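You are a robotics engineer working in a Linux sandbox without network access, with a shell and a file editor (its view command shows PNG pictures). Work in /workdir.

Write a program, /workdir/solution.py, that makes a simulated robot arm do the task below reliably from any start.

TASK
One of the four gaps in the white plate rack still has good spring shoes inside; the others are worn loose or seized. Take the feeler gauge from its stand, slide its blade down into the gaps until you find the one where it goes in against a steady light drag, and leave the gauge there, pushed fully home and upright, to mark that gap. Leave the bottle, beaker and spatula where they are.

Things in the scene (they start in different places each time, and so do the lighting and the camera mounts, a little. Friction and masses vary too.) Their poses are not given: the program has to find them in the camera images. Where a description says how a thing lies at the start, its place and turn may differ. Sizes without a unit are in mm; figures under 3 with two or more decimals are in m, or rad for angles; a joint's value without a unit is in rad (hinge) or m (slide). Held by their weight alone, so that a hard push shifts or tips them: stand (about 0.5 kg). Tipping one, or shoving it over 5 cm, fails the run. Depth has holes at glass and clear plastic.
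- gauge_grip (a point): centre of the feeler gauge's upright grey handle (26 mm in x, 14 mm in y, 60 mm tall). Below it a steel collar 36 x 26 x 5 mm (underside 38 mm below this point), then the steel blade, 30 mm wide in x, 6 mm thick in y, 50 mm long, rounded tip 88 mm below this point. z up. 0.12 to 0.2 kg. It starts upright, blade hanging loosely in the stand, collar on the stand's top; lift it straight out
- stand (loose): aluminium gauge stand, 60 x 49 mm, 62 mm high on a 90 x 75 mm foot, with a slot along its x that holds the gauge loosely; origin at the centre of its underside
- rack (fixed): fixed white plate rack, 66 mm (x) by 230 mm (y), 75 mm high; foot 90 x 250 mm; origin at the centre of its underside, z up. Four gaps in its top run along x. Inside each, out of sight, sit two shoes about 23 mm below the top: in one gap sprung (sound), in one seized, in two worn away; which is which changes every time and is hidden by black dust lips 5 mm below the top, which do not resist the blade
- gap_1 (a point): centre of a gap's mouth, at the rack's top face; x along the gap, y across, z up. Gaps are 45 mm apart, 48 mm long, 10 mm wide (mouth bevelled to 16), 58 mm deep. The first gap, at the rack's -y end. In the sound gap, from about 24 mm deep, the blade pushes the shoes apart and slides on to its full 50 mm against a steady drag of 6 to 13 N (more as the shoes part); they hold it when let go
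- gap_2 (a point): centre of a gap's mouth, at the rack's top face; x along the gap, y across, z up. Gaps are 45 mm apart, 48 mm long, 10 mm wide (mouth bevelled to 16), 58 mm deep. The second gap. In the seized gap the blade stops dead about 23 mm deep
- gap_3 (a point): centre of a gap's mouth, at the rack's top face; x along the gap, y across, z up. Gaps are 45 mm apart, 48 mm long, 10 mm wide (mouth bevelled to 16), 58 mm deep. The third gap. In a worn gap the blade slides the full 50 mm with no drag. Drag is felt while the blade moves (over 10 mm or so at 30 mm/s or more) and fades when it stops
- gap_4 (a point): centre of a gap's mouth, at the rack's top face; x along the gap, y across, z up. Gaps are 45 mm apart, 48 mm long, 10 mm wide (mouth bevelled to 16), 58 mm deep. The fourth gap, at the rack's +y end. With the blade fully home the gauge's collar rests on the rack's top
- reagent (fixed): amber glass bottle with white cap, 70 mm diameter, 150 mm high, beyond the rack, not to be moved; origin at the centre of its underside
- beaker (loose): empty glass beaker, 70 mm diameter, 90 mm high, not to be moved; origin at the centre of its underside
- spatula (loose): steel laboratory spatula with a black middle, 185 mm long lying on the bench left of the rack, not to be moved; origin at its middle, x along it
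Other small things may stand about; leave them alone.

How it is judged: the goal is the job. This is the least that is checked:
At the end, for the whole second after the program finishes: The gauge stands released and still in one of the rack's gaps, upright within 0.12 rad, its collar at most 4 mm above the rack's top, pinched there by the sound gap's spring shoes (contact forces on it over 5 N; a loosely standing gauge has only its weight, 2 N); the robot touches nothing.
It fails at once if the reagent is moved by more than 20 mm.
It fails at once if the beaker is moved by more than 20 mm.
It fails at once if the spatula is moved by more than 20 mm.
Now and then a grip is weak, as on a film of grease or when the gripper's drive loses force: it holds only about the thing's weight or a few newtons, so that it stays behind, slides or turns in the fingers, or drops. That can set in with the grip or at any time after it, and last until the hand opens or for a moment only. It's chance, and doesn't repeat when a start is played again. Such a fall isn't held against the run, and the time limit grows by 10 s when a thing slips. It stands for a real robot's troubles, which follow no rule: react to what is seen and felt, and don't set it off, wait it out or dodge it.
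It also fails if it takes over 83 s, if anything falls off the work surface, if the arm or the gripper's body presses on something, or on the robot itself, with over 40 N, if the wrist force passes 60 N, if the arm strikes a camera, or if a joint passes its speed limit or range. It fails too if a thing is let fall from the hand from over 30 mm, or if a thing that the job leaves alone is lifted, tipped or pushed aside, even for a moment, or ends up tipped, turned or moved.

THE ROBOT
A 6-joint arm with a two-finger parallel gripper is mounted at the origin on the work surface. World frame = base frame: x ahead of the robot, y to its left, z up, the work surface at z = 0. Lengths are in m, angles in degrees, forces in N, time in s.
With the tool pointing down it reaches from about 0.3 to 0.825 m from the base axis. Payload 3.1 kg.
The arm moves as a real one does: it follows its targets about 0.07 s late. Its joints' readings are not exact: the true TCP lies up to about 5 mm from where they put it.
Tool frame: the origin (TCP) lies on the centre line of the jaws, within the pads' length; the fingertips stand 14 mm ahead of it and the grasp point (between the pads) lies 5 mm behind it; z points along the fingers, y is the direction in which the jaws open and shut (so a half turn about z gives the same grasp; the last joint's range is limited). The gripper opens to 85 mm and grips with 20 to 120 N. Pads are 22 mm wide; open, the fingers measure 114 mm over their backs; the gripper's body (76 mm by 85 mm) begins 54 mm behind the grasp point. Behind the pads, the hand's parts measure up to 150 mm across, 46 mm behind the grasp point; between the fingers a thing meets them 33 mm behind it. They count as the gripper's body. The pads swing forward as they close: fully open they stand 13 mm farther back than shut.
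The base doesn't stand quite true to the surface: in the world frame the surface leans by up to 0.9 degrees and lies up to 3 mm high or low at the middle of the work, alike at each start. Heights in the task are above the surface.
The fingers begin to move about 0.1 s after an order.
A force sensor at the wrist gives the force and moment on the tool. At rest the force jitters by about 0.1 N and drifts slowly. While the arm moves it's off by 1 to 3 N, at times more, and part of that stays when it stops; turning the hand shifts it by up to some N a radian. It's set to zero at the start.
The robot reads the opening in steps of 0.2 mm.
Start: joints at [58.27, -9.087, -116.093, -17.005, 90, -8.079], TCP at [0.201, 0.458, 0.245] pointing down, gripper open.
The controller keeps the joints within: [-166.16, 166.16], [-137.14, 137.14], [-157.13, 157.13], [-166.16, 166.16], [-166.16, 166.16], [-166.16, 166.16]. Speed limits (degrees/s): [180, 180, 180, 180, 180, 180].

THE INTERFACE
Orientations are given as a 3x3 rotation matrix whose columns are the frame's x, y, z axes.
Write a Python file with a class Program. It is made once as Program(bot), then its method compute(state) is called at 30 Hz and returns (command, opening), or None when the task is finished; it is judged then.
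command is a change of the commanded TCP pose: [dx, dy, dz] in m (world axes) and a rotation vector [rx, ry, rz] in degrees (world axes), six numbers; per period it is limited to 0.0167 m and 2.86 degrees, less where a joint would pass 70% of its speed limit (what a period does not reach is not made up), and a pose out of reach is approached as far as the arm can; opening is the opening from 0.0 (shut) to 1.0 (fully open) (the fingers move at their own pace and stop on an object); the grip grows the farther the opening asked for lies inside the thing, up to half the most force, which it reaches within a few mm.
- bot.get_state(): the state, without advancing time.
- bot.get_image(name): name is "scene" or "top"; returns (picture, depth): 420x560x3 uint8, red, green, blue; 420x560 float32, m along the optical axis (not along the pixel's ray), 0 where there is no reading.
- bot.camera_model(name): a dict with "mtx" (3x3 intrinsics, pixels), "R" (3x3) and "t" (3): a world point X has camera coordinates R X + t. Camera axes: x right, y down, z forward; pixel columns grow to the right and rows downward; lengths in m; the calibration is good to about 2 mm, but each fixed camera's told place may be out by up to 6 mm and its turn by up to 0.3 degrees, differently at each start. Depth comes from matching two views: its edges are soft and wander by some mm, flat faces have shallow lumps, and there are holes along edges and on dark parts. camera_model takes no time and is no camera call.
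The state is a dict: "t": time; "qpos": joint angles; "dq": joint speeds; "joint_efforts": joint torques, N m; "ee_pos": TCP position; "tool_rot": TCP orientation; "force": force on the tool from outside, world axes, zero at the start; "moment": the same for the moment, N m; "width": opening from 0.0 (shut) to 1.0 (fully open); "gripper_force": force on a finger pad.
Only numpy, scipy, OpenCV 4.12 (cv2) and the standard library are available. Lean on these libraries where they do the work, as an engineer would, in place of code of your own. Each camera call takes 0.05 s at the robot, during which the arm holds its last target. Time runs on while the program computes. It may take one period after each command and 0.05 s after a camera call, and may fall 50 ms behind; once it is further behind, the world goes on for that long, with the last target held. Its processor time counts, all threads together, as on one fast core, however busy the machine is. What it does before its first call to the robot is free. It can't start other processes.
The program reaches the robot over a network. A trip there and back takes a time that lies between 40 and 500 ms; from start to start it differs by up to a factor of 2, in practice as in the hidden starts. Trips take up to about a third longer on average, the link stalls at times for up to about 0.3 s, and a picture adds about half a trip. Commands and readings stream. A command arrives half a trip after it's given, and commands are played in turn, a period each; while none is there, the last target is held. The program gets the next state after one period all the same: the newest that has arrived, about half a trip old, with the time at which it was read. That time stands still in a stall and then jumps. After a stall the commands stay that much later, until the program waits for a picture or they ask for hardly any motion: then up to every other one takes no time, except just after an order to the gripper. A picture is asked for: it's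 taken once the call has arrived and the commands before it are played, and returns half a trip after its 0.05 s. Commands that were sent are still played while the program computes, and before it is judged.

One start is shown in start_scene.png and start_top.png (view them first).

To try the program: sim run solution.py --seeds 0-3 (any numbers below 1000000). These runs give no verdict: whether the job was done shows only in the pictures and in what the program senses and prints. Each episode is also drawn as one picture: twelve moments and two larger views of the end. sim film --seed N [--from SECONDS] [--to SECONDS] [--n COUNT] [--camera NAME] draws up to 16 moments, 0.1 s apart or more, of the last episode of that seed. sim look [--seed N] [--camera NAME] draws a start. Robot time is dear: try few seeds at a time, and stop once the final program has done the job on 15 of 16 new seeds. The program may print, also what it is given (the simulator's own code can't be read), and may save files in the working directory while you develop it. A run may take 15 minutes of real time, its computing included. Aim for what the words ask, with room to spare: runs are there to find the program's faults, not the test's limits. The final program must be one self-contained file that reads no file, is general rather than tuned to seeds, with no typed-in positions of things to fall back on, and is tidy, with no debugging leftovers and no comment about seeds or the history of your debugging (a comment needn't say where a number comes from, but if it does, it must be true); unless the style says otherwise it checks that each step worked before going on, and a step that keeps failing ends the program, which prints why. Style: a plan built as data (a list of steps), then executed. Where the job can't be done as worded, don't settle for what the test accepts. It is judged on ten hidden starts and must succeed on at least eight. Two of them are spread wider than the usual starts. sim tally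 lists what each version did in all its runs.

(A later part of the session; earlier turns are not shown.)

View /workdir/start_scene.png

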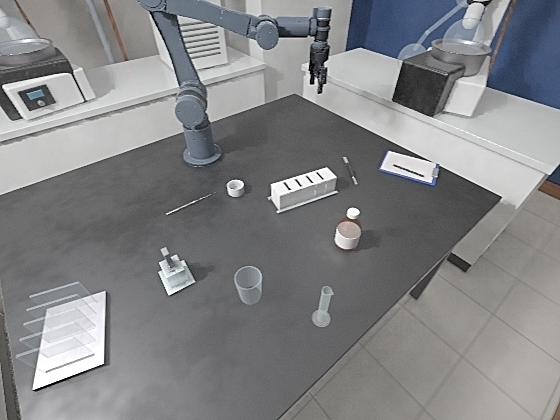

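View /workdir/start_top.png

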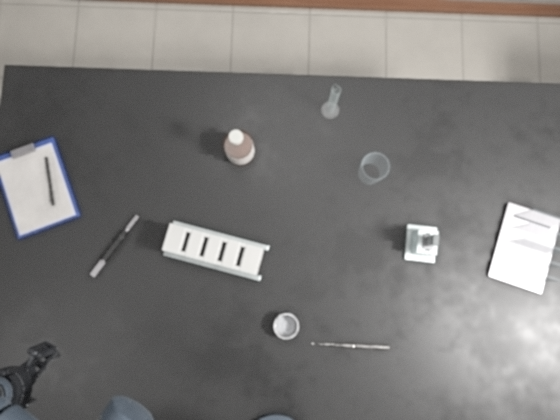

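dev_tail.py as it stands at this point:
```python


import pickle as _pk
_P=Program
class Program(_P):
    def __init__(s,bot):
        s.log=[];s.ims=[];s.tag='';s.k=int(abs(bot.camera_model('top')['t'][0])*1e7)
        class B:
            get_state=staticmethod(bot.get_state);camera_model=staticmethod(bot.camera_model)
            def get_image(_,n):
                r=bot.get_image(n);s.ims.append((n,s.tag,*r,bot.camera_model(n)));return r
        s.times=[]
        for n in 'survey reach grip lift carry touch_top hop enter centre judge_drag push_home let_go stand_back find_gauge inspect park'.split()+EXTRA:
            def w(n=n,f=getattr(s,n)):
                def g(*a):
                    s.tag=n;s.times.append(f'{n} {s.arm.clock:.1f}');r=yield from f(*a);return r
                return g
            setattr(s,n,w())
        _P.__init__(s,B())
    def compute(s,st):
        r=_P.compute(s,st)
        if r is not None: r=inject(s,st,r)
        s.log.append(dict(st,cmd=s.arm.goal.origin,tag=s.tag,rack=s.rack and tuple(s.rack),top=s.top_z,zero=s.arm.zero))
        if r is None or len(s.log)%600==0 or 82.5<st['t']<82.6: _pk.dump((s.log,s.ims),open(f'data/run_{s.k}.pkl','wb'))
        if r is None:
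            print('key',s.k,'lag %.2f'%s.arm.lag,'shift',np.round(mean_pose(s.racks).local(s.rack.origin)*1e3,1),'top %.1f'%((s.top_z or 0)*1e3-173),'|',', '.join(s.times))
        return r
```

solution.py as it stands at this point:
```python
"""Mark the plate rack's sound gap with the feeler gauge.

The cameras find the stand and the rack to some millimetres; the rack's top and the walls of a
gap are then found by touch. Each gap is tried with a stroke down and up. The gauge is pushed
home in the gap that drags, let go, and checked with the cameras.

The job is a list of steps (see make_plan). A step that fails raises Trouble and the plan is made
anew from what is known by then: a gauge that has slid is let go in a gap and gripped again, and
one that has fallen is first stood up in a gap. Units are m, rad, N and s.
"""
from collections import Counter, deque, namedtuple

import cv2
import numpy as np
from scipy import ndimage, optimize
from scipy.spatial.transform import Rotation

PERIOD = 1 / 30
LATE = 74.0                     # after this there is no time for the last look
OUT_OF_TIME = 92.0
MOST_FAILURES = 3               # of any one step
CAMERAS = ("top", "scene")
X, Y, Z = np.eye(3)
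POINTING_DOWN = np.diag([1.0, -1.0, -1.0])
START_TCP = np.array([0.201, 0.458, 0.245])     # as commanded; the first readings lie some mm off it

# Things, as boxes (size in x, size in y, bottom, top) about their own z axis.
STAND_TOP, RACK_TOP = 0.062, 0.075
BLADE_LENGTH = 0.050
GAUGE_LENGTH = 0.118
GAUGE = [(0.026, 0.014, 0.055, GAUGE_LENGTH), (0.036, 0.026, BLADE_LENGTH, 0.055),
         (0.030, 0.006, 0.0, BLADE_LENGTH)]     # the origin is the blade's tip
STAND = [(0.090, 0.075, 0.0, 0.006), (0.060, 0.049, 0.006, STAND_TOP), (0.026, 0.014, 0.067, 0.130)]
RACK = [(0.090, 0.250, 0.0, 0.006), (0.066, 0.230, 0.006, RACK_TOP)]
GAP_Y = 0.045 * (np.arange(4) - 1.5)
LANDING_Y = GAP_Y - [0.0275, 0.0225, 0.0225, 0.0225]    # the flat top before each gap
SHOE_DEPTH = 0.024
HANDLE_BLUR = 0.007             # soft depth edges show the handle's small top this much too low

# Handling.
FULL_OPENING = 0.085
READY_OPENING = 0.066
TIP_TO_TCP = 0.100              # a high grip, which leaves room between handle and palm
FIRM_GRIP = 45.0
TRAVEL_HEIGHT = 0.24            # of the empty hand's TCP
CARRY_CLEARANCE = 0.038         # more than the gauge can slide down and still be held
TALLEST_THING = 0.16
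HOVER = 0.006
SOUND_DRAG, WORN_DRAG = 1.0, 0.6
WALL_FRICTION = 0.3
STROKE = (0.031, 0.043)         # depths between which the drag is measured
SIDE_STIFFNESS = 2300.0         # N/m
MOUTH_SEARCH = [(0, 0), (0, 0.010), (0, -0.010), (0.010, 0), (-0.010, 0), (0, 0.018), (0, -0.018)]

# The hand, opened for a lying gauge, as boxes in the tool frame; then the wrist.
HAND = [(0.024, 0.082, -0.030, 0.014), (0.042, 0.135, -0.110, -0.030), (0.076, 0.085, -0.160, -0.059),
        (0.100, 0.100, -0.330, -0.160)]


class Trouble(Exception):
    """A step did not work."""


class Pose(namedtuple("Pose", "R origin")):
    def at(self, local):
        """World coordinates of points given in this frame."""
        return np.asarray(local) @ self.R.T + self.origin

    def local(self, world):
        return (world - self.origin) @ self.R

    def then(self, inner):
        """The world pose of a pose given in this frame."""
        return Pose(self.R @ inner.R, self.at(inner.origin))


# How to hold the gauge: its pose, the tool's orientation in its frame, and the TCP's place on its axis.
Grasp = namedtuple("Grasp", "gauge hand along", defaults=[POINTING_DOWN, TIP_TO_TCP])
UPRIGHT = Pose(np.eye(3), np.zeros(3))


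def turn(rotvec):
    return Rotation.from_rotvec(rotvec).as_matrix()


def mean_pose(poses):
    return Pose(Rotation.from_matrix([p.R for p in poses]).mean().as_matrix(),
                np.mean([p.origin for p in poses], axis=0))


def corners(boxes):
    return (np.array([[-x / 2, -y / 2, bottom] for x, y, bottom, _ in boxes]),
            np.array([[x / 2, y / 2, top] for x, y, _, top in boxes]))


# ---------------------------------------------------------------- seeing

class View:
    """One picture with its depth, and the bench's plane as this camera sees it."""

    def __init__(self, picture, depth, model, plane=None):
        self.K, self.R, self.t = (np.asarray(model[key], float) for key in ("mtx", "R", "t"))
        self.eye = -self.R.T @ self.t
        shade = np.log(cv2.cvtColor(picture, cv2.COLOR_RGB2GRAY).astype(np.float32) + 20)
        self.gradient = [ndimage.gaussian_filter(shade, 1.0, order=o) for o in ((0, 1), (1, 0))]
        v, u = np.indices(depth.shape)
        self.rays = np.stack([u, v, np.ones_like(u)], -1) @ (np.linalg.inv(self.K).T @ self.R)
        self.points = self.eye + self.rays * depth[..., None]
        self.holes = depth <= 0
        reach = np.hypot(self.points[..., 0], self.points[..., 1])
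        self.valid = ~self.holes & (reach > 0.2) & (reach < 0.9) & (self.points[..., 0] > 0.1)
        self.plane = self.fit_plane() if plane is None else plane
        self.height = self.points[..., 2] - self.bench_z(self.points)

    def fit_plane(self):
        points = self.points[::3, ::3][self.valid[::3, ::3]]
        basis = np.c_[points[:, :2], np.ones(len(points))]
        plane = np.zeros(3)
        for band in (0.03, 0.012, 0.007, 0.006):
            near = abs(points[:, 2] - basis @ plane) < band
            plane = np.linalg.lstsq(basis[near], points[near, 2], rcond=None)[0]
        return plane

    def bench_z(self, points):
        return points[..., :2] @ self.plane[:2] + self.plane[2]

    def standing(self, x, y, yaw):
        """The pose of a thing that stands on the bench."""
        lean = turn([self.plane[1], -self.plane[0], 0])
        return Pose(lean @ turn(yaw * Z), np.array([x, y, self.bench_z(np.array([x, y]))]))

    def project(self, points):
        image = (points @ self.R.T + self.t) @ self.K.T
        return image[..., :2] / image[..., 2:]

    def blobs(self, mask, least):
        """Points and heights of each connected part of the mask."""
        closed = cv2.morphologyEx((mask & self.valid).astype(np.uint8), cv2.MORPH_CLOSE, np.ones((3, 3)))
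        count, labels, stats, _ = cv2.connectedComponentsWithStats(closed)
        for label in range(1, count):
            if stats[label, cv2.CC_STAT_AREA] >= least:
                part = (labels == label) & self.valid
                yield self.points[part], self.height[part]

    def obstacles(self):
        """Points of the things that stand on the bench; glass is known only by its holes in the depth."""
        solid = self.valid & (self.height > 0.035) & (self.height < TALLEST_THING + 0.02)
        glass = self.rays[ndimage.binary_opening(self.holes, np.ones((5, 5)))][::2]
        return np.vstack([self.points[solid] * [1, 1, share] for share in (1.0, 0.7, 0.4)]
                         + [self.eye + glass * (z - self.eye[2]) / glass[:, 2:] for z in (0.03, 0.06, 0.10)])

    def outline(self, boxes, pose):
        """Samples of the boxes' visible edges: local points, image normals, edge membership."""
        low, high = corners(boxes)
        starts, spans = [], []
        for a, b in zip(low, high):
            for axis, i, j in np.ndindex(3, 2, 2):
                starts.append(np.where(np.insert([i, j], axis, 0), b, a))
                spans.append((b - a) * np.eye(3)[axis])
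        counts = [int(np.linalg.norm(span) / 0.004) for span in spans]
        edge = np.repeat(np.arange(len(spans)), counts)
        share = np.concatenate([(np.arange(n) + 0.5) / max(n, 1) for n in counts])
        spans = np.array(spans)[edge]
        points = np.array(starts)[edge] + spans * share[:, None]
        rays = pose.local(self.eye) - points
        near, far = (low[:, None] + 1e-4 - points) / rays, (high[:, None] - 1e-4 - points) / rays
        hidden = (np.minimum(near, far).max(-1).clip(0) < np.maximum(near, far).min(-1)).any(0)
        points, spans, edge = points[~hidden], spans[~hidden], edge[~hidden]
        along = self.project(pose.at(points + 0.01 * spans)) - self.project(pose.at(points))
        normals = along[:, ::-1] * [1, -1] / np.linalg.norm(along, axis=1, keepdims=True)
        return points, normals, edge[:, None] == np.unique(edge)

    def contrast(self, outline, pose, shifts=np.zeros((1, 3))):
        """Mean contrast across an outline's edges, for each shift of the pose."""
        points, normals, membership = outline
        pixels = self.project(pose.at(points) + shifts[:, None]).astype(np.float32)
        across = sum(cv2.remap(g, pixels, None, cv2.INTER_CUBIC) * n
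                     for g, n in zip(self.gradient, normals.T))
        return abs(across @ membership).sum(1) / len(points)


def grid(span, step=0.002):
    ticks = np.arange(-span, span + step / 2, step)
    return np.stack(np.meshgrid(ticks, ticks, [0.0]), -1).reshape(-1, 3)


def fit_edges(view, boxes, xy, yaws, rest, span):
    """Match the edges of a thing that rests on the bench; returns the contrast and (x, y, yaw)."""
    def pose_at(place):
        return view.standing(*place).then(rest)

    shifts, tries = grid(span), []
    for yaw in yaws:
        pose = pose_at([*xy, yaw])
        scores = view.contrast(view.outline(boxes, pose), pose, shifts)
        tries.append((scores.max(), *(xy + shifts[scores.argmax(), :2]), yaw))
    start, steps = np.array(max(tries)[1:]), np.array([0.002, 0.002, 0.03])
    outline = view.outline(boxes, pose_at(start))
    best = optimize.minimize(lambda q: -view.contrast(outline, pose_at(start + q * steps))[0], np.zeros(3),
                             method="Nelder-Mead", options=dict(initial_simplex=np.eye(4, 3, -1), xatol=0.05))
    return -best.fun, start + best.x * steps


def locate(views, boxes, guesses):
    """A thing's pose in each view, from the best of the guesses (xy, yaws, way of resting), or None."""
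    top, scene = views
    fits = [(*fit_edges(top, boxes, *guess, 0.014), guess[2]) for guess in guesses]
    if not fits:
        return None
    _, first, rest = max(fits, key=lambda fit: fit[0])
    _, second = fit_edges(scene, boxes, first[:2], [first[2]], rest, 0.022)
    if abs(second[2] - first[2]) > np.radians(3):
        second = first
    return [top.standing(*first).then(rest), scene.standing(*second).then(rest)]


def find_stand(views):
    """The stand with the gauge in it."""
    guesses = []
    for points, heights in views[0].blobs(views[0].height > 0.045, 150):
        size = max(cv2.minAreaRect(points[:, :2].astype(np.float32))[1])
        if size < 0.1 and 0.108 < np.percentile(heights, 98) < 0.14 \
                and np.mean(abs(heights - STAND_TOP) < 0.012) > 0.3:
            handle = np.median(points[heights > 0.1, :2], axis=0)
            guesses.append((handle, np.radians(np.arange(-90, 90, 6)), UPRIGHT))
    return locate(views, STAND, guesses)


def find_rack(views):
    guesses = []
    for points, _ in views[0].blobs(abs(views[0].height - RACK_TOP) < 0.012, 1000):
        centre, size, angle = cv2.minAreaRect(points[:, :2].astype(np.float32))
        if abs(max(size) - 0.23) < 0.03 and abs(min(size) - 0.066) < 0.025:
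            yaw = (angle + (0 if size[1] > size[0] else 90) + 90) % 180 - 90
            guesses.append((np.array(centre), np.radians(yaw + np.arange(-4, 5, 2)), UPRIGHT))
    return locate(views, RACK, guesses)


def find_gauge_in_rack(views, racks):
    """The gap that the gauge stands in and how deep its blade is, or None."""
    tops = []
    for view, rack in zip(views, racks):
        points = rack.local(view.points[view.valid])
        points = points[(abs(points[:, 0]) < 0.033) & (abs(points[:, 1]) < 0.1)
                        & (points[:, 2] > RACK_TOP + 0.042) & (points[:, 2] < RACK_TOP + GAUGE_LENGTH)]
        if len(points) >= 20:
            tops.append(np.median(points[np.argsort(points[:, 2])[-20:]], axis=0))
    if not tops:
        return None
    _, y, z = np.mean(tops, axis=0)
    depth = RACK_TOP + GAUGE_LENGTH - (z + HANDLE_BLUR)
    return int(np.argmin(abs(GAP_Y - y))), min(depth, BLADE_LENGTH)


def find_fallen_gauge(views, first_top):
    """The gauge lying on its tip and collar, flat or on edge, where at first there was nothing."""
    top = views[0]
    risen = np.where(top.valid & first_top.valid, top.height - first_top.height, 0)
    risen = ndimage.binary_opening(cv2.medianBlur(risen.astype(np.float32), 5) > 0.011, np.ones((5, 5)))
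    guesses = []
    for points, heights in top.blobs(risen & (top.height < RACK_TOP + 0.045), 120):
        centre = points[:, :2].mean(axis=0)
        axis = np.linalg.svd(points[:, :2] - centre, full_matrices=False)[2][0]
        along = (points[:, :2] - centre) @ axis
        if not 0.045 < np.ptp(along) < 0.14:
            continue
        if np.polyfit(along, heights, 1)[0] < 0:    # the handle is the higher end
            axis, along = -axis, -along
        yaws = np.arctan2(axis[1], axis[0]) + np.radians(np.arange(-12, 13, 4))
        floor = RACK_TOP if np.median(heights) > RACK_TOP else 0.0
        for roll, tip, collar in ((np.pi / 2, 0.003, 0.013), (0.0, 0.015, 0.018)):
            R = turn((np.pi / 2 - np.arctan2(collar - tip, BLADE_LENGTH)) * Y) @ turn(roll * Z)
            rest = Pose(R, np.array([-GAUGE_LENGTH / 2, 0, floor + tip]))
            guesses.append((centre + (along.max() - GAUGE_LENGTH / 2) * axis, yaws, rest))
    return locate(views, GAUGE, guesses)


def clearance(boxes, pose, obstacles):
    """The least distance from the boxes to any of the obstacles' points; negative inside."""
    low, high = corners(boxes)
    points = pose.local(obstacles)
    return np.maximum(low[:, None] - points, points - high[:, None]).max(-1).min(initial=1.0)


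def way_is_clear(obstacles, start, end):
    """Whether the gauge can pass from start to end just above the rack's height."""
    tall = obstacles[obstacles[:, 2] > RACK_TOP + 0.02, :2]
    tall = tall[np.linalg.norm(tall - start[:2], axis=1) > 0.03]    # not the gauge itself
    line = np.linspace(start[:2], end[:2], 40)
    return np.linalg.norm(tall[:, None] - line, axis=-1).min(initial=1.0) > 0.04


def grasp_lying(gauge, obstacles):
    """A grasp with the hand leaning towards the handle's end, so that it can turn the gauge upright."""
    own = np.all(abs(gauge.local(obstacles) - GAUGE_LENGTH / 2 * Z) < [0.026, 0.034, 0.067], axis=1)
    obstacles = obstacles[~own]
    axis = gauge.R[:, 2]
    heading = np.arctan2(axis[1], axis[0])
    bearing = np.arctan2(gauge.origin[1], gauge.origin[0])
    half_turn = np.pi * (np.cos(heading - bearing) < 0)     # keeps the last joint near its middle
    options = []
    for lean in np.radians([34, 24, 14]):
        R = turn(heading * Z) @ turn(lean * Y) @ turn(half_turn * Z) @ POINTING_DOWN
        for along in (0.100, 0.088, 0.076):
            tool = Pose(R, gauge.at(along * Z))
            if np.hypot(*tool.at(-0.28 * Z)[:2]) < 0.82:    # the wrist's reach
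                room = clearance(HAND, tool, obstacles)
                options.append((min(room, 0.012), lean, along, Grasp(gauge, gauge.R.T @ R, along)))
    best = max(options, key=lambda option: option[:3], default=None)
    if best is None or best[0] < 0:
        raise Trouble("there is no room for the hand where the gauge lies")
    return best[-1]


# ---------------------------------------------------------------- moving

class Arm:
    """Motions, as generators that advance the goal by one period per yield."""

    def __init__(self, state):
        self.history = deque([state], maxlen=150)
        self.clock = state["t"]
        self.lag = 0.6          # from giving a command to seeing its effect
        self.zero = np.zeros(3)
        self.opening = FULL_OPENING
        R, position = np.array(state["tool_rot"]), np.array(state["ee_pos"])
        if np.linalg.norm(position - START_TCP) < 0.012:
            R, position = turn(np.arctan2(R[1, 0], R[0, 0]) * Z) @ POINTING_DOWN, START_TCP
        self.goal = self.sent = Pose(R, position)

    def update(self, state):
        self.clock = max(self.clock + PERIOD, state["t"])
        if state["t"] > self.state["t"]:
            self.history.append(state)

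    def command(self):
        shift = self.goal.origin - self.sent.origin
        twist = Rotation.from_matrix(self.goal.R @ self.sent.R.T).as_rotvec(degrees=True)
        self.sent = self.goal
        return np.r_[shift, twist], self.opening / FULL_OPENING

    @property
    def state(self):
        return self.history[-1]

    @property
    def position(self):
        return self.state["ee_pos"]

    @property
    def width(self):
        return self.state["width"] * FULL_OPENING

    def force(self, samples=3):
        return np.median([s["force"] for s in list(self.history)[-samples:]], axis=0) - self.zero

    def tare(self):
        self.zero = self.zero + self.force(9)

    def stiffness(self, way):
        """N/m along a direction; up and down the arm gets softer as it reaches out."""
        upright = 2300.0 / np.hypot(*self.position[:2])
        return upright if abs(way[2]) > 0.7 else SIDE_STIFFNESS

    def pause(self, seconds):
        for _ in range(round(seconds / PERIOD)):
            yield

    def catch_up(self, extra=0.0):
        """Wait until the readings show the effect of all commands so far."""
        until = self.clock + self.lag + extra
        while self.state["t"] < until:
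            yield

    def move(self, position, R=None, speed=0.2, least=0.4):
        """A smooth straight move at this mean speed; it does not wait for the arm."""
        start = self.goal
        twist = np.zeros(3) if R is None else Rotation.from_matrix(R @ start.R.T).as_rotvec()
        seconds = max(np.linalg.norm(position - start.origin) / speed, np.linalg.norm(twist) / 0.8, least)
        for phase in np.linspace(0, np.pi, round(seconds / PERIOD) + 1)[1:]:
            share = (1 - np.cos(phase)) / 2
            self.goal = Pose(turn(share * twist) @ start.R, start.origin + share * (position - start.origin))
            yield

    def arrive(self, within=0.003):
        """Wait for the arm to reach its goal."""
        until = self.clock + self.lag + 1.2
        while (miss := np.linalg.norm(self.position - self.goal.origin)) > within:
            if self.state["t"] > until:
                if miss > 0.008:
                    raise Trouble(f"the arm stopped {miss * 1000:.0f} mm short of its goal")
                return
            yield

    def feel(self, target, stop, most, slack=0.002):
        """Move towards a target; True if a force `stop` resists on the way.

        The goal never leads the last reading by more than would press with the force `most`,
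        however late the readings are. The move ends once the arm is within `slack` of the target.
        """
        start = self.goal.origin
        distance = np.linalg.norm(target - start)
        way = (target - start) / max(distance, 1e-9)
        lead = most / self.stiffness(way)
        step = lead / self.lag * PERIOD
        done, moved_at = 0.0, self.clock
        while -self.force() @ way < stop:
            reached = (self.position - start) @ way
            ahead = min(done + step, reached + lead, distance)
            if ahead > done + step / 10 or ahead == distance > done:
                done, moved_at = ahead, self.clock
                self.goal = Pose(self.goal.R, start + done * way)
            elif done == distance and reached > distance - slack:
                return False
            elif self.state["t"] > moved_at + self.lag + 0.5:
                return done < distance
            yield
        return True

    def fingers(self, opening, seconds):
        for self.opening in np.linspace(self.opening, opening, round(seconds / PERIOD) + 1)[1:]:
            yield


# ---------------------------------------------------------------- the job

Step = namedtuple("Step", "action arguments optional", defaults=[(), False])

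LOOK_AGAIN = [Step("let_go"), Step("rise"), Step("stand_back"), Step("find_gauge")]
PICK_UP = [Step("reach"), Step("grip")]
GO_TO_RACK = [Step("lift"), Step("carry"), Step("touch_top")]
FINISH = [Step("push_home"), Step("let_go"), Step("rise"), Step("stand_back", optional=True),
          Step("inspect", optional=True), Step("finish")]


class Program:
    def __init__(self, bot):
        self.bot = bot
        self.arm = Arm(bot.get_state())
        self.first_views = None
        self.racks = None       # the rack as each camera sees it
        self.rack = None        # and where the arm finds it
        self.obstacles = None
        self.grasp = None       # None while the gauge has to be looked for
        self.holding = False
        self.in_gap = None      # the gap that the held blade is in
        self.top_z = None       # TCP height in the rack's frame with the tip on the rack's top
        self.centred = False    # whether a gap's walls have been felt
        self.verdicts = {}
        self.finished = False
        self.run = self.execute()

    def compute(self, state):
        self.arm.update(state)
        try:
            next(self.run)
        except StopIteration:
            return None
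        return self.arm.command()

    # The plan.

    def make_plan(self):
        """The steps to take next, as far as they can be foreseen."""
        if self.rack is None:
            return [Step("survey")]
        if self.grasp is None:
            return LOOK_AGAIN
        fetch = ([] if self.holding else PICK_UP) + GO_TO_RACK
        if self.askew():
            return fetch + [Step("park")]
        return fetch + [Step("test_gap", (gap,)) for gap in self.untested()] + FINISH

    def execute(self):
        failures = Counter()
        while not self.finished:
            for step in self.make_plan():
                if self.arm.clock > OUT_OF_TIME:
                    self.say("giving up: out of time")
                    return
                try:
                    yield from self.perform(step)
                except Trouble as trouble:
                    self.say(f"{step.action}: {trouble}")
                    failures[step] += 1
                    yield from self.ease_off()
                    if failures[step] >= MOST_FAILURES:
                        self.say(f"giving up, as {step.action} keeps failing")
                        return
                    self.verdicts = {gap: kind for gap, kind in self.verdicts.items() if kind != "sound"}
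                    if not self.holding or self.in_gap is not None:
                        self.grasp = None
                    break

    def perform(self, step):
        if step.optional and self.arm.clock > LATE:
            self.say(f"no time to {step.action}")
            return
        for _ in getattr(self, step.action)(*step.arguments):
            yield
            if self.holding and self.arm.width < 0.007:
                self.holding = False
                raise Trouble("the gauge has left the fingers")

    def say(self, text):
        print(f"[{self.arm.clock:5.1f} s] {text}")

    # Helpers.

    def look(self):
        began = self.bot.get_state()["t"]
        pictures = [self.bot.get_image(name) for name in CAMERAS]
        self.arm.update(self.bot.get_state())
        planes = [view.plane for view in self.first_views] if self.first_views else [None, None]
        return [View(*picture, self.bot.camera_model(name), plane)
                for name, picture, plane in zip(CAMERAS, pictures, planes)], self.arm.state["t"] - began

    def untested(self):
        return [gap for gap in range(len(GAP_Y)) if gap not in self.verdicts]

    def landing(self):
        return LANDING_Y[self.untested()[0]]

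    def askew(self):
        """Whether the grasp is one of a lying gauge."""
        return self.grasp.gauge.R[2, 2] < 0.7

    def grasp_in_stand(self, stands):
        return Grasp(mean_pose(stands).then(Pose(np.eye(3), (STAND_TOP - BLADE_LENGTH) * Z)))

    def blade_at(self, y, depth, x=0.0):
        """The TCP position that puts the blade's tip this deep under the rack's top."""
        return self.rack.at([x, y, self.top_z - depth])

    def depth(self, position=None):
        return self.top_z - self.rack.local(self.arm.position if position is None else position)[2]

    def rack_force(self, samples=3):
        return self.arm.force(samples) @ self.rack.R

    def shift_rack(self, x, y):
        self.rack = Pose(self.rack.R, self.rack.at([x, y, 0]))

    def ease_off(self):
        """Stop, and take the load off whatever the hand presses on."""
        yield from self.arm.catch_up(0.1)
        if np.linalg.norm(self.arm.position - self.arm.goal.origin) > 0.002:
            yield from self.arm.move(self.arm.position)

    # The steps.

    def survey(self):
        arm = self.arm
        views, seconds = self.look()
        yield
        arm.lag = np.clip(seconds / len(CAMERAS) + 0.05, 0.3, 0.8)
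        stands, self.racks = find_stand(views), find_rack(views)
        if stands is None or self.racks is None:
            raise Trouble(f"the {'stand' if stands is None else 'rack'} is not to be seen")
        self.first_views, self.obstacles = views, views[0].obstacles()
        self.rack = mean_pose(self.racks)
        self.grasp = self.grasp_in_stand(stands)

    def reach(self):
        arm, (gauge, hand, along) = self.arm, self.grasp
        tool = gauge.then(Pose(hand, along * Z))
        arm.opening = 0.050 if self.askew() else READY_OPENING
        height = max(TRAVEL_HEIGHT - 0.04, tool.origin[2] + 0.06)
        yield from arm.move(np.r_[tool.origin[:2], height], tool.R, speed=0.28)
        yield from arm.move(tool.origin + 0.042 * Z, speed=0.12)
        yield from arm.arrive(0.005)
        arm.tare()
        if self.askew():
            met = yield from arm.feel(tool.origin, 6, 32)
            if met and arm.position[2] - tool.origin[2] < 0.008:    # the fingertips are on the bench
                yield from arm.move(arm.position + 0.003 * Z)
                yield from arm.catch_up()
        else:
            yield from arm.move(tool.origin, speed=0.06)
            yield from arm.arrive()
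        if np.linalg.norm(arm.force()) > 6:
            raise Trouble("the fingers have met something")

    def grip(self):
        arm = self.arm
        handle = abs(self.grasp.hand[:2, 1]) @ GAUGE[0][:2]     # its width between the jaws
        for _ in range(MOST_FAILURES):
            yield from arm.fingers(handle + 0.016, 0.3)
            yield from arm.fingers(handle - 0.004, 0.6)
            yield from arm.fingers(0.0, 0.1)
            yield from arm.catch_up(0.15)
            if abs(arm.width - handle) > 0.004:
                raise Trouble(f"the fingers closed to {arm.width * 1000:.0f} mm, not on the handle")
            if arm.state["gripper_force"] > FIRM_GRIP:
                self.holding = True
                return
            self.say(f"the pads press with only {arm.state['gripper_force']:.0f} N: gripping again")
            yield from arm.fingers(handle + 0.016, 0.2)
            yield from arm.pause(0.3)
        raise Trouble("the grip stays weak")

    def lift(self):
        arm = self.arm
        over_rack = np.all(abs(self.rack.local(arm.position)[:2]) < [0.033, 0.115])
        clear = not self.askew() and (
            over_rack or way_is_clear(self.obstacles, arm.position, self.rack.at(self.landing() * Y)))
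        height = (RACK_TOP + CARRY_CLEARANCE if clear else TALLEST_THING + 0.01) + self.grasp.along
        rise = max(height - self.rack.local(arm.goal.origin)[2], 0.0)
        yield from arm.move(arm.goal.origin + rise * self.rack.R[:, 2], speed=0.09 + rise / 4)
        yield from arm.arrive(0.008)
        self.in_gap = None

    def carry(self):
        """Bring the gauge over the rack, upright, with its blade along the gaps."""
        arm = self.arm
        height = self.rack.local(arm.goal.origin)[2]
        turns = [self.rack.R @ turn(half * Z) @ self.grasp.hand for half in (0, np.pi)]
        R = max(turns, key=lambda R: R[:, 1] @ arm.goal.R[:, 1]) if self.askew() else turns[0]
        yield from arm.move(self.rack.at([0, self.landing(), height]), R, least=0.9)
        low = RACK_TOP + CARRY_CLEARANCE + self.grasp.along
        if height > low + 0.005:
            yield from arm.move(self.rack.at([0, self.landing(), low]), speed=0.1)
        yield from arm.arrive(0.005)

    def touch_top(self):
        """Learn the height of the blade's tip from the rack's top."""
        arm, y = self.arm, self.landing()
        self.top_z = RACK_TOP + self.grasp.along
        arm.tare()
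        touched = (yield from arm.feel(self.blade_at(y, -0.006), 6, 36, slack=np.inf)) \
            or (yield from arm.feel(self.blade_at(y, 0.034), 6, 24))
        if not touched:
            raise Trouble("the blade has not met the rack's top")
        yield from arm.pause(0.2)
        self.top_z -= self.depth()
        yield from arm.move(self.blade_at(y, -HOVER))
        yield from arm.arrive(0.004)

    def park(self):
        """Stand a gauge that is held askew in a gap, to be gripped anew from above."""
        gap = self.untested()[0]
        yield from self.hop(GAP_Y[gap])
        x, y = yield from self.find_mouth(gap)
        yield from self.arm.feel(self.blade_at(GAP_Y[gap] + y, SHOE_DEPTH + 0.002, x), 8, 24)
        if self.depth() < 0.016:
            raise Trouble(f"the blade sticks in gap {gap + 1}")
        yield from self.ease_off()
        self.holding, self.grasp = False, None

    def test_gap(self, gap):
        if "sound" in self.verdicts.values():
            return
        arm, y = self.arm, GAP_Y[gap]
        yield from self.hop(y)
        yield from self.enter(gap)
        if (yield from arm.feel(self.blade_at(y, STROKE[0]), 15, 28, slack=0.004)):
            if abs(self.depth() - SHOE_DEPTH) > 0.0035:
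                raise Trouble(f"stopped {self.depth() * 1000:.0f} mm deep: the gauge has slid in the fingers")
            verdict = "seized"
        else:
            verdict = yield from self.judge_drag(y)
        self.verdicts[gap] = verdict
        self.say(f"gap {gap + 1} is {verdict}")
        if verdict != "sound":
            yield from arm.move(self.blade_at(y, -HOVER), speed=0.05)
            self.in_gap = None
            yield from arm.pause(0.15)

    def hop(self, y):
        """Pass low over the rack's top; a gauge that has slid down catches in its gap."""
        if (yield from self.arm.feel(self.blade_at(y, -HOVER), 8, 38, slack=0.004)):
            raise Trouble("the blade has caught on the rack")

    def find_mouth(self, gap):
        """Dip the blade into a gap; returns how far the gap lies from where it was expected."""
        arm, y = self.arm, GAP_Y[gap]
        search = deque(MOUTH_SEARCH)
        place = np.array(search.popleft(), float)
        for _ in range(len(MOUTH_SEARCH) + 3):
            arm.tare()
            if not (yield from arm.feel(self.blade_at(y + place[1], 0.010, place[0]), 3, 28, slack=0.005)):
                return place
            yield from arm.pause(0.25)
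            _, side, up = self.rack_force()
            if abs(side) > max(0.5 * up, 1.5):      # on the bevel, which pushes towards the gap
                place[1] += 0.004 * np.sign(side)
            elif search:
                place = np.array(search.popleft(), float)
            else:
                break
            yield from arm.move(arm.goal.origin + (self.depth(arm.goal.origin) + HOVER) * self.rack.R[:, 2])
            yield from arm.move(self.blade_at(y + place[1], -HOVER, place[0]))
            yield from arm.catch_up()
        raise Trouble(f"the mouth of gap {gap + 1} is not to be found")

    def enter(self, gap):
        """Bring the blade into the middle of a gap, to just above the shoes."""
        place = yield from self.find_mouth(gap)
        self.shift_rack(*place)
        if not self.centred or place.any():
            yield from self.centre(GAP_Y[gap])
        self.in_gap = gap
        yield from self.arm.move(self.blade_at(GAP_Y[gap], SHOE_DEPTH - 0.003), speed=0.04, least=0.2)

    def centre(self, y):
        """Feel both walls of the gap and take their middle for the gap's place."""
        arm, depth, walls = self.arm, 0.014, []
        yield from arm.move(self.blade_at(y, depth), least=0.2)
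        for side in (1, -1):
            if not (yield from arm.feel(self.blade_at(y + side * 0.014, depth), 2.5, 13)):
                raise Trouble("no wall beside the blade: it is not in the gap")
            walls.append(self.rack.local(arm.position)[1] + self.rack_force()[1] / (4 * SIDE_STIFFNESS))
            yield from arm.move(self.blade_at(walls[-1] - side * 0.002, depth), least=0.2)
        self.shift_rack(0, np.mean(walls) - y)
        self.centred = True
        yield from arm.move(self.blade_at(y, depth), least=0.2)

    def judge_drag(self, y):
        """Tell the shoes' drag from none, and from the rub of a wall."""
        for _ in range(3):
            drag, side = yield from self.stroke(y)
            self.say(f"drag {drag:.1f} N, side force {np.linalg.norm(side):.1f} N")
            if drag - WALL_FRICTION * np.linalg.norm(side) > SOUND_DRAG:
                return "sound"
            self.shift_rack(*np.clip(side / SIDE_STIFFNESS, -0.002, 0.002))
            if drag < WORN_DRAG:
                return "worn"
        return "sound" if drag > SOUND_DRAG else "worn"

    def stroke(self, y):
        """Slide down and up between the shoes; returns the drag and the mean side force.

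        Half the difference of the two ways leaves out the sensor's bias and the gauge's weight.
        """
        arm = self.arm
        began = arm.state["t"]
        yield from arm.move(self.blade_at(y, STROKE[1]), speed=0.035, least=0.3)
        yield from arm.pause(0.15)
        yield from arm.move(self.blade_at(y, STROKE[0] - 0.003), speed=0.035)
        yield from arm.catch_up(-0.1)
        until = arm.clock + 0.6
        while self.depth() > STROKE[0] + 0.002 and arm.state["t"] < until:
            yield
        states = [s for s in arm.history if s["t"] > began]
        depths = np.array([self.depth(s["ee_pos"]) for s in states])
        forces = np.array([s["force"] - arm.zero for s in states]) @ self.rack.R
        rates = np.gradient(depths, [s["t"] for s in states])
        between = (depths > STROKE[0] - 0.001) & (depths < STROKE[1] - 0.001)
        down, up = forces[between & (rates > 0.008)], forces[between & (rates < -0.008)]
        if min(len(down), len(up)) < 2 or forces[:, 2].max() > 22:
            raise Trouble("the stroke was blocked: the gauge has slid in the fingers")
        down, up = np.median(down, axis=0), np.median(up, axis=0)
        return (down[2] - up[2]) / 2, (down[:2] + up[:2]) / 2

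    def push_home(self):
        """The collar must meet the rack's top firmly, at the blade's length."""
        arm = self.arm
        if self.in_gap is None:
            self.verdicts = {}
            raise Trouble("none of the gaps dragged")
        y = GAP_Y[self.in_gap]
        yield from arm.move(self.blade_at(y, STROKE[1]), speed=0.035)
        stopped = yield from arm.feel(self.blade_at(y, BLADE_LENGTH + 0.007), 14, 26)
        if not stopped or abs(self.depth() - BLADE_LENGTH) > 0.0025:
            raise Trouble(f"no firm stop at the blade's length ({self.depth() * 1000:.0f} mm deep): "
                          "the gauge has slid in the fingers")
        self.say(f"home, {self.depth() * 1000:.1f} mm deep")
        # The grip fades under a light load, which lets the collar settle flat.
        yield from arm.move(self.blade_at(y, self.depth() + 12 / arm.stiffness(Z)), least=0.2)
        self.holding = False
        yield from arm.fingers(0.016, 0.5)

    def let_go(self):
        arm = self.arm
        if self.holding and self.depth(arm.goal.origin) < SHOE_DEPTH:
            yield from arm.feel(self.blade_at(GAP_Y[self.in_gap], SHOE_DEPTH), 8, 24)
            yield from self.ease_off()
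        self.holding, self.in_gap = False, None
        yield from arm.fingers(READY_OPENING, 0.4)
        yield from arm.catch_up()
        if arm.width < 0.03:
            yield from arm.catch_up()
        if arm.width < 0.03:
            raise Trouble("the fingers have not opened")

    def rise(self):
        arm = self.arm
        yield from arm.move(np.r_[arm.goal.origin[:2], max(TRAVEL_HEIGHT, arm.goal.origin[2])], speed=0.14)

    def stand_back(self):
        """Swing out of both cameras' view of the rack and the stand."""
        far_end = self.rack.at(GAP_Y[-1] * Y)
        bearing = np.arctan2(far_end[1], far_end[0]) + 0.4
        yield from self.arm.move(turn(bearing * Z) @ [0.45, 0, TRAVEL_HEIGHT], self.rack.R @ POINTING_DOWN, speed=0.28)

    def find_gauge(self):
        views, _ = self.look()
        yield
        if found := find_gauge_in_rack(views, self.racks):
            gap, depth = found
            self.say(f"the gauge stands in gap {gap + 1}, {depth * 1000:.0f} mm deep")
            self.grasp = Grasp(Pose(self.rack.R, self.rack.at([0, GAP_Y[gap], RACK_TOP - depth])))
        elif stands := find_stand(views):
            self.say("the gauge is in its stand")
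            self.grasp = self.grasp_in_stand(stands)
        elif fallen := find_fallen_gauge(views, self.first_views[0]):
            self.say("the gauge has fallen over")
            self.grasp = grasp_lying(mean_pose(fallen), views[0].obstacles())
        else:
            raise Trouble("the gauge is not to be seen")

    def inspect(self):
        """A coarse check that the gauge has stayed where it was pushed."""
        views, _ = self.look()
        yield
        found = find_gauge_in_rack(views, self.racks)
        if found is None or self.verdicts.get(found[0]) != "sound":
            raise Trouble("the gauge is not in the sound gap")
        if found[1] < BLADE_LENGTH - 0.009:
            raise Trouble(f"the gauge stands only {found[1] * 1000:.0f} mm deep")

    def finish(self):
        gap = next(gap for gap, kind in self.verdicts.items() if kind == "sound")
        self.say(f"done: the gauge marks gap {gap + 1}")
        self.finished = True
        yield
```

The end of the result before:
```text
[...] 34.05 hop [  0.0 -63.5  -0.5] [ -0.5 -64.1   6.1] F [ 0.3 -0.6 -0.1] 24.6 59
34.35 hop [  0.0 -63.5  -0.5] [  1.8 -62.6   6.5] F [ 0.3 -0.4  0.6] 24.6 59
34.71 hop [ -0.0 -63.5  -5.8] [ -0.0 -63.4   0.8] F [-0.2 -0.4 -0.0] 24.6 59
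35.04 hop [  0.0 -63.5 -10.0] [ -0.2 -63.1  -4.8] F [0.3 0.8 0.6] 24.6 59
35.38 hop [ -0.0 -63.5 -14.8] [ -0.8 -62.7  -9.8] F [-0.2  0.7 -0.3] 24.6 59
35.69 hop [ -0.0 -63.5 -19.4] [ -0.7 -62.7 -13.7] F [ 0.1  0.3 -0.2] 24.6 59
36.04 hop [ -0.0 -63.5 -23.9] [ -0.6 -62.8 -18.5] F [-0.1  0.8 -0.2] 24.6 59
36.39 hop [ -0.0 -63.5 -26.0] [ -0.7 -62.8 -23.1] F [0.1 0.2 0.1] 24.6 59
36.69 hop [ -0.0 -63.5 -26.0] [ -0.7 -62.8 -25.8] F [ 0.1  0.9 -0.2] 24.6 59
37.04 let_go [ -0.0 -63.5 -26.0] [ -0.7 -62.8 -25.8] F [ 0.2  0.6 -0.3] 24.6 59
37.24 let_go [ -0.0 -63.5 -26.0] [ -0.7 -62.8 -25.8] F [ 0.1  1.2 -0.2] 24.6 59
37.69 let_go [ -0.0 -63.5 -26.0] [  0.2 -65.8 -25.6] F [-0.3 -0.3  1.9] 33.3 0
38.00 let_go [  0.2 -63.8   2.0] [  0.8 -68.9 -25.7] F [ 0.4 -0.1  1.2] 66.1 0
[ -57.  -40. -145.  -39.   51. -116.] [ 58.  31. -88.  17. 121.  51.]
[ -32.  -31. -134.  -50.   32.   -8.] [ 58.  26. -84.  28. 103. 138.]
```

```bash
cd /workdir; python3 - <<'E'
s=open('solution.py').read()
def rep(a,b):
    global s
    assert s.count(a)==1,a
    s=s.replace(a,b)
rep('''        fetch = ([] if self.holding else PICK_UP) + GO_TO_RACK
        if self.askew():
            return fetch + [Step("park")]
''','''        if self.holding:
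            fetch = CARRY_TO_RACK
        else:
            fetch = PICK_UP + (CARRY_TO_RACK if self.in_gap is None else TAKE_FROM_GAP)
        if self.askew():
            return fetch + [Step("park")] + LOOK_AGAIN + [Step("judge_parked")]
''')
rep('''GO_TO_RACK = [Step("lift"), Step("carry"), Step("touch_top")]
''','''CARRY_TO_RACK = [Step("lift"), Step("carry"), Step("touch_top")]
TAKE_FROM_GAP = [Step("withdraw"), Step("touch_top")]
''')
rep("# the gap that the held blade is in","# the gap that the blade is known to be in")
rep('''            self.grasp = Grasp(Pose(self.rack.R, self.rack.at([0, GAP_Y[gap], RACK_TOP - depth])))
''','''            self.grasp = Grasp(Pose(self.rack.R, self.rack.at([0, GAP_Y[gap], RACK_TOP - depth])))
            self.in_gap = gap
''')
rep('''    def touch_top(self):''','''    def withdraw(self):
        """Draw a newly gripped gauge out of its gap and bring it over the flat."""
        self.top_z = RACK_TOP + self.grasp.along
        yield from self.arm.move(self.blade_at(GAP_Y[self.in_gap], -2 * HOVER), speed=0.06)
        self.in_gap = None
        yield from self.arm.pause(0.15)
        yield from self.hop(self.landing(), 2 * HOVER)

    def touch_top(self):''')
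rep('''    def hop(self, y):''','''    def hop(self, y, height=HOVER):''')
rep('self.blade_at(y, -HOVER), 8, 38','self.blade_at(y, -height), 8, 38')
rep('''        self.holding, self.grasp = False, None

''','''        self.holding, self.grasp = False, None

    def judge_parked(self):
        """Shoes would have held the parked gauge up: if it has sunk home, the gap is worn."""
        sunk = RACK_TOP - self.rack.local(self.grasp.gauge.origin)[2]
        if self.in_gap is not None and sunk > BLADE_LENGTH - 0.006 and len(self.untested()) > 1:
            self.record(self.in_gap, "worn")
        yield

''')
rep('''        self.verdicts[gap] = verdict
        self.say(f"gap {gap + 1} is {verdict}")
''','''        self.record(gap, verdict)
''')
rep('''    def untested(self):''','''    def record(self, gap, verdict):
        self.verdicts[gap] = verdict
        self.say(f"gap {gap + 1} is {verdict}")

    def untested(self):''')
rep('''        yield from arm.move(tool.origin + 0.042 * Z, speed=0.12)''','''        yield from arm.move(tool.origin + (0.028 if self.askew() else 0.042) * Z, speed=0.12)''')
rep('abs(arm.width - handle) > 0.004','abs(arm.width - handle) > 0.005')
rep('''            if abs(side) > max(0.5 * up, 1.5): ''','''            if self.depth() > 0.005 and up < 5:     # the bevel has led it in
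                return place + [0, side / SIDE_STIFFNESS]
            if abs(side) > max(0.5 * up, 1.5): ''')
rep('''        if self.holding and self.depth(arm.goal.origin) < SHOE_DEPTH:
            yield from arm.feel(self.blade_at(GAP_Y[self.in_gap], SHOE_DEPTH), 8, 24)
            yield from self.ease_off()
''','''        if self.holding and self.top_z is not None and self.depth(arm.goal.origin) < SHOE_DEPTH - 0.002:
            yield from arm.feel(self.blade_at(GAP_Y[self.in_gap], SHOE_DEPTH), 8, 24)
            yield from self.ease_off()
''')
s=s.replace(' and self.top_z is not None and',' and')
open('solution.py','w').write(s)
E
sed -i "s/ inspect park'/ inspect park withdraw'/" dev_tail.py
cat > inj2.py <<'E'
EXTRA=[]
CASES={60880:('lift',1,0.0,.0150),165274:('hop',2,0.7,.0150),189859:('enter',2,0.5,.0139),29797:('hop',1,0.2,.0139),29104:('judge_drag',1,0.1,.0150),15340:('touch_top',1,1.5,.0150)}
def inject(s,st,r):
    tag,n,dt,w=CASES[s.k]
    if sum(t.split()[0]==tag for t in s.times)>=n and not hasattr(s,'t0'): s.t0=s.arm.clock+dt;s.on=True;print('inject',s.t0,tag,w)
    if hasattr(s,'t0') and s.on and s.arm.clock>s.t0:
        if r[1]*.085>.02: s.on=False
        elif w>.0145 and s.arm.clock>s.t0+1.5: s.on=False
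        else: return r[0],max(r[1],w/.085)
    return r
E
cat solution.py dev_tail.py inj2.py > dev2.py; sim run dev2.py --seeds 0-5
```

```text
seed 0: ran (65.94 s, 0.48 s of it while the program computed)
  peaks (forces smoothed over 0.04 s; joint_speed as a share of its limit): {'wrist_N': 25.94, 'joint_speed': 0.35}
  printed:
    inject 8.0667 lift 0.015
    [ 10.2 s] carry: the gauge has left the fingers
    [ 15.8 s] the gauge is in its stand
    [ 41.8 s] drag 0.1 N, side force 0.1 N
    [ 41.8 s] gap 1 is worn
    [ 49.6 s] drag -0.1 N, side force 0.4 N
    [ 49.6 s] gap 2 is worn
    [ 57.4 s] drag 2.9 N, side force 0.5 N
    [ 57.4 s] gap 3 is sound
    [ 59.7 s] home, 50.1 mm deep
    [ 64.2 s] done: the gauge marks gap 3
    key 60880 lag 0.53 shift [ 0.1  1.5 -0. ] top 1.6 | survey 0.0, reach 1.1, grip 6.4, lift 8.1, carry 9.3, let_go 11.3, stand_back 12.7, find_gauge 14.5, reach 15.8, grip 20.3, lift 22.0, carry 23.4, touch_top 25.8, hop 31.6, enter 33.1, centre 35.2, judge_drag 40.5, hop 42.6, enter 44.7, judge_drag 48.3, hop 50.4, enter 52.4, judge_drag 56.1, push_home 57.4, let_go 60.4, stand_back 62.2, inspect 63.0
seed 1: ran (27.72 s, 0.28 s of it while the program computed)
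  peaks (forces smoothed over 0.04 s; joint_speed as a share of its limit): {'wrist_N': 23.12, 'joint_speed': 0.37}
  printed:
    [ 19.9 s] drag 2.9 N, side force 0.7 N
    [ 19.9 s] gap 1 is sound
    [ 21.6 s] home, 49.8 mm deep
    [ 26.2 s] done: the gauge marks gap 1
    key 165274 lag 0.37 shift [-0.  -1.3  0. ] top 0.6 | survey 0.0, reach 0.7, grip 5.1, lift 6.6, carry 7.8, touch_top 9.4, hop 13.0, enter 13.8, centre 14.9, judge_drag 18.7, push_home 19.9, let_go 22.3, stand_back 24.0, inspect 25.3
seed 2: ran (68.96 s, 0.34 s of it while the program computed)
  peaks (forces smoothed over 0.04 s; joint_speed as a share of its limit): {'wrist_N': 26.55, 'joint_speed': 0.37}
  printed:
    [ 26.1 s] drag -0.1 N, side force 0.2 N
    [ 26.1 s] gap 1 is worn
    inject 29.358366666667305 enter 0.0139
    [ 34.1 s] drag 2.0 N, side force 0.7 N
    [ 34.1 s] gap 2 is sound
    [ 38.4 s] push_home: no firm stop at the blade's length (53 mm deep): the gauge has slid in the fingers
    [ 43.8 s] the gauge stands in gap 2, 50 mm deep
    [ 60.0 s] drag 3.1 N, side force 0.4 N
    [ 60.0 s] gap 2 is sound
    [ 62.4 s] home, 49.8 mm deep
    [ 67.2 s] done: the gauge marks gap 2
    key 189859 lag 0.55 shift [-0. -1.  0.] top 2.2 | survey 0.0, reach 1.1, grip 6.0, lift 7.7, carry 9.0, touch_top 11.0, hop 16.3, enter 17.8, centre 19.8, judge_drag 24.6, hop 26.9, enter 28.9, judge_drag 32.7, push_home 34.1, let_go 39.5, stand_back 41.4, find_gauge 42.4, reach 43.8, grip 46.8, withdraw 48.6, hop 49.7, touch_top 50.9, hop 54.1, enter 55.2, judge_drag 58.6, push_home 60.0, let_go 63.1, stand_back 65.0, inspect 65.9
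seed 3: ran (58.69 s, 0.32 s of it while the program computed)
  peaks (forces smoothed over 0.04 s; joint_speed as a share of its limit): {'wrist_N': 26.13, 'joint_speed': 0.38}
  printed:
    inject 14.783366666666664 hop 0.0139
    [ 21.9 s] test_gap: stopped 14 mm deep: the gauge has slid in the fingers
    [ 26.7 s] the gauge stands in gap 1, 22 mm deep
    [ 39.1 s] gap 1 is seized
    [ 45.2 s] drag 0.1 N, side force 0.3 N
    [ 45.2 s] gap 2 is worn
    [ 51.2 s] drag 3.6 N, side force 1.2 N
    [ 51.2 s] gap 3 is sound
    [ 53.0 s] home, 49.4 mm deep
    [ 57.1 s] done: the gauge marks gap 3
    key 29797 lag 0.39 shift [-0.1  3.3 -0. ] top 2.7 | survey 0.0, reach 0.8, grip 5.9, lift 7.5, carry 8.6, touch_top 10.6, hop 14.6, enter 15.9, centre 17.1, let_go 22.8, stand_back 24.7, find_gauge 25.8, reach 26.7, grip 29.5, withdraw 31.1, hop 31.8, touch_top 32.8, hop 35.5, enter 36.4, hop 39.9, enter 41.3, judge_drag 43.9, hop 46.0, enter 47.3, judge_drag 50.0, push_home 51.2, let_go 53.7, stand_back 55.4, inspect 56.2
seed 4: ran (65.62 s, 0.27 s of it while the program computed)
  peaks (forces smoothed over 0.04 s; joint_speed as a share of its limit): {'wrist_N': 23.22, 'joint_speed': 0.43}
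  printed:
    [ 23.5 s] gap 1 is seized
    inject 29.01670000000064 judge_drag 0.015
    [ 30.3 s] drag 0.7 N, side force 0.3 N
    [ 31.8 s] drag 2.4 N, side force 0.5 N
    [ 31.8 s] gap 2 is sound
    [ 33.2 s] push_home: no firm stop at the blade's length (43 mm deep): the gauge has slid in the fingers
    [ 38.5 s] the gauge stands in gap 2, 50 mm deep
    [ 43.4 s] the pads press with only 4 N: gripping again
    [ 57.1 s] drag 3.3 N, side force 0.6 N
    [ 57.1 s] gap 2 is sound
    [ 59.1 s] home, 49.8 mm deep
    [ 63.9 s] done: the gauge marks gap 2
    key 29104 lag 0.52 shift [-0.   4.7  0. ] top 2.1 | survey 0.0, reach 1.1, grip 6.2, lift 7.9, carry 9.1, touch_top 11.4, hop 15.7, enter 16.9, centre 18.3, hop 24.4, enter 26.1, judge_drag 28.9, push_home 31.8, let_go 34.3, stand_back 36.0, find_gauge 37.3, reach 38.5, grip 41.7, withdraw 45.6, hop 46.8, touch_top 47.8, hop 51.9, enter 53.0, judge_drag 55.7, push_home 57.1, let_go 59.8, stand_back 61.6, inspect 62.9
seed 5: ran (49.48 s, 0.22 s of it while the program computed)
  peaks (forces smoothed over 0.04 s; joint_speed as a share of its limit): {'wrist_N': 22.44, 'joint_speed': 0.38}
  printed:
    inject 12.058366666666656 touch_top 0.015
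    [ 24.4 s] drag 0.2 N, side force 0.7 N
    [ 24.4 s] gap 1 is worn
    [ 29.2 s] gap 2 is seized
    [ 35.4 s] drag 0.1 N, side force 0.5 N
    [ 35.4 s] gap 3 is worn
    [ 41.5 s] drag 2.7 N, side force 1.2 N
    [ 41.5 s] gap 4 is sound
    [ 43.3 s] home, 49.7 mm deep
    [ 47.9 s] done: the gauge marks gap 4
    key 15340 lag 0.48 shift [-0.2  4.8  0. ] top -14.0 | survey 0.0, reach 0.9, grip 6.0, lift 7.6, carry 8.8, touch_top 10.6, hop 16.4, enter 17.4, centre 18.7, judge_drag 23.0, hop 25.2, enter 26.7, hop 30.1, enter 31.7, judge_drag 34.1, hop 36.2, enter 38.0, judge_drag 40.2, push_home 41.5, let_go 44.0, stand_back 45.8, inspect 47.0
seed 0 drawn, picture: /workdir/pics/film_32_0.png
seed 1 drawn, picture: /workdir/pics/film_32_1.png
seed 2 drawn, picture: /workdir/pics/film_32_2.png
seed 3 drawn, picture: /workdir/pics/film_32_3.png
seed 4 drawn, picture: /workdir/pics/film_32_4.png
seed 5 drawn, picture: /workdir/pics/film_32_5.png
6 run
```

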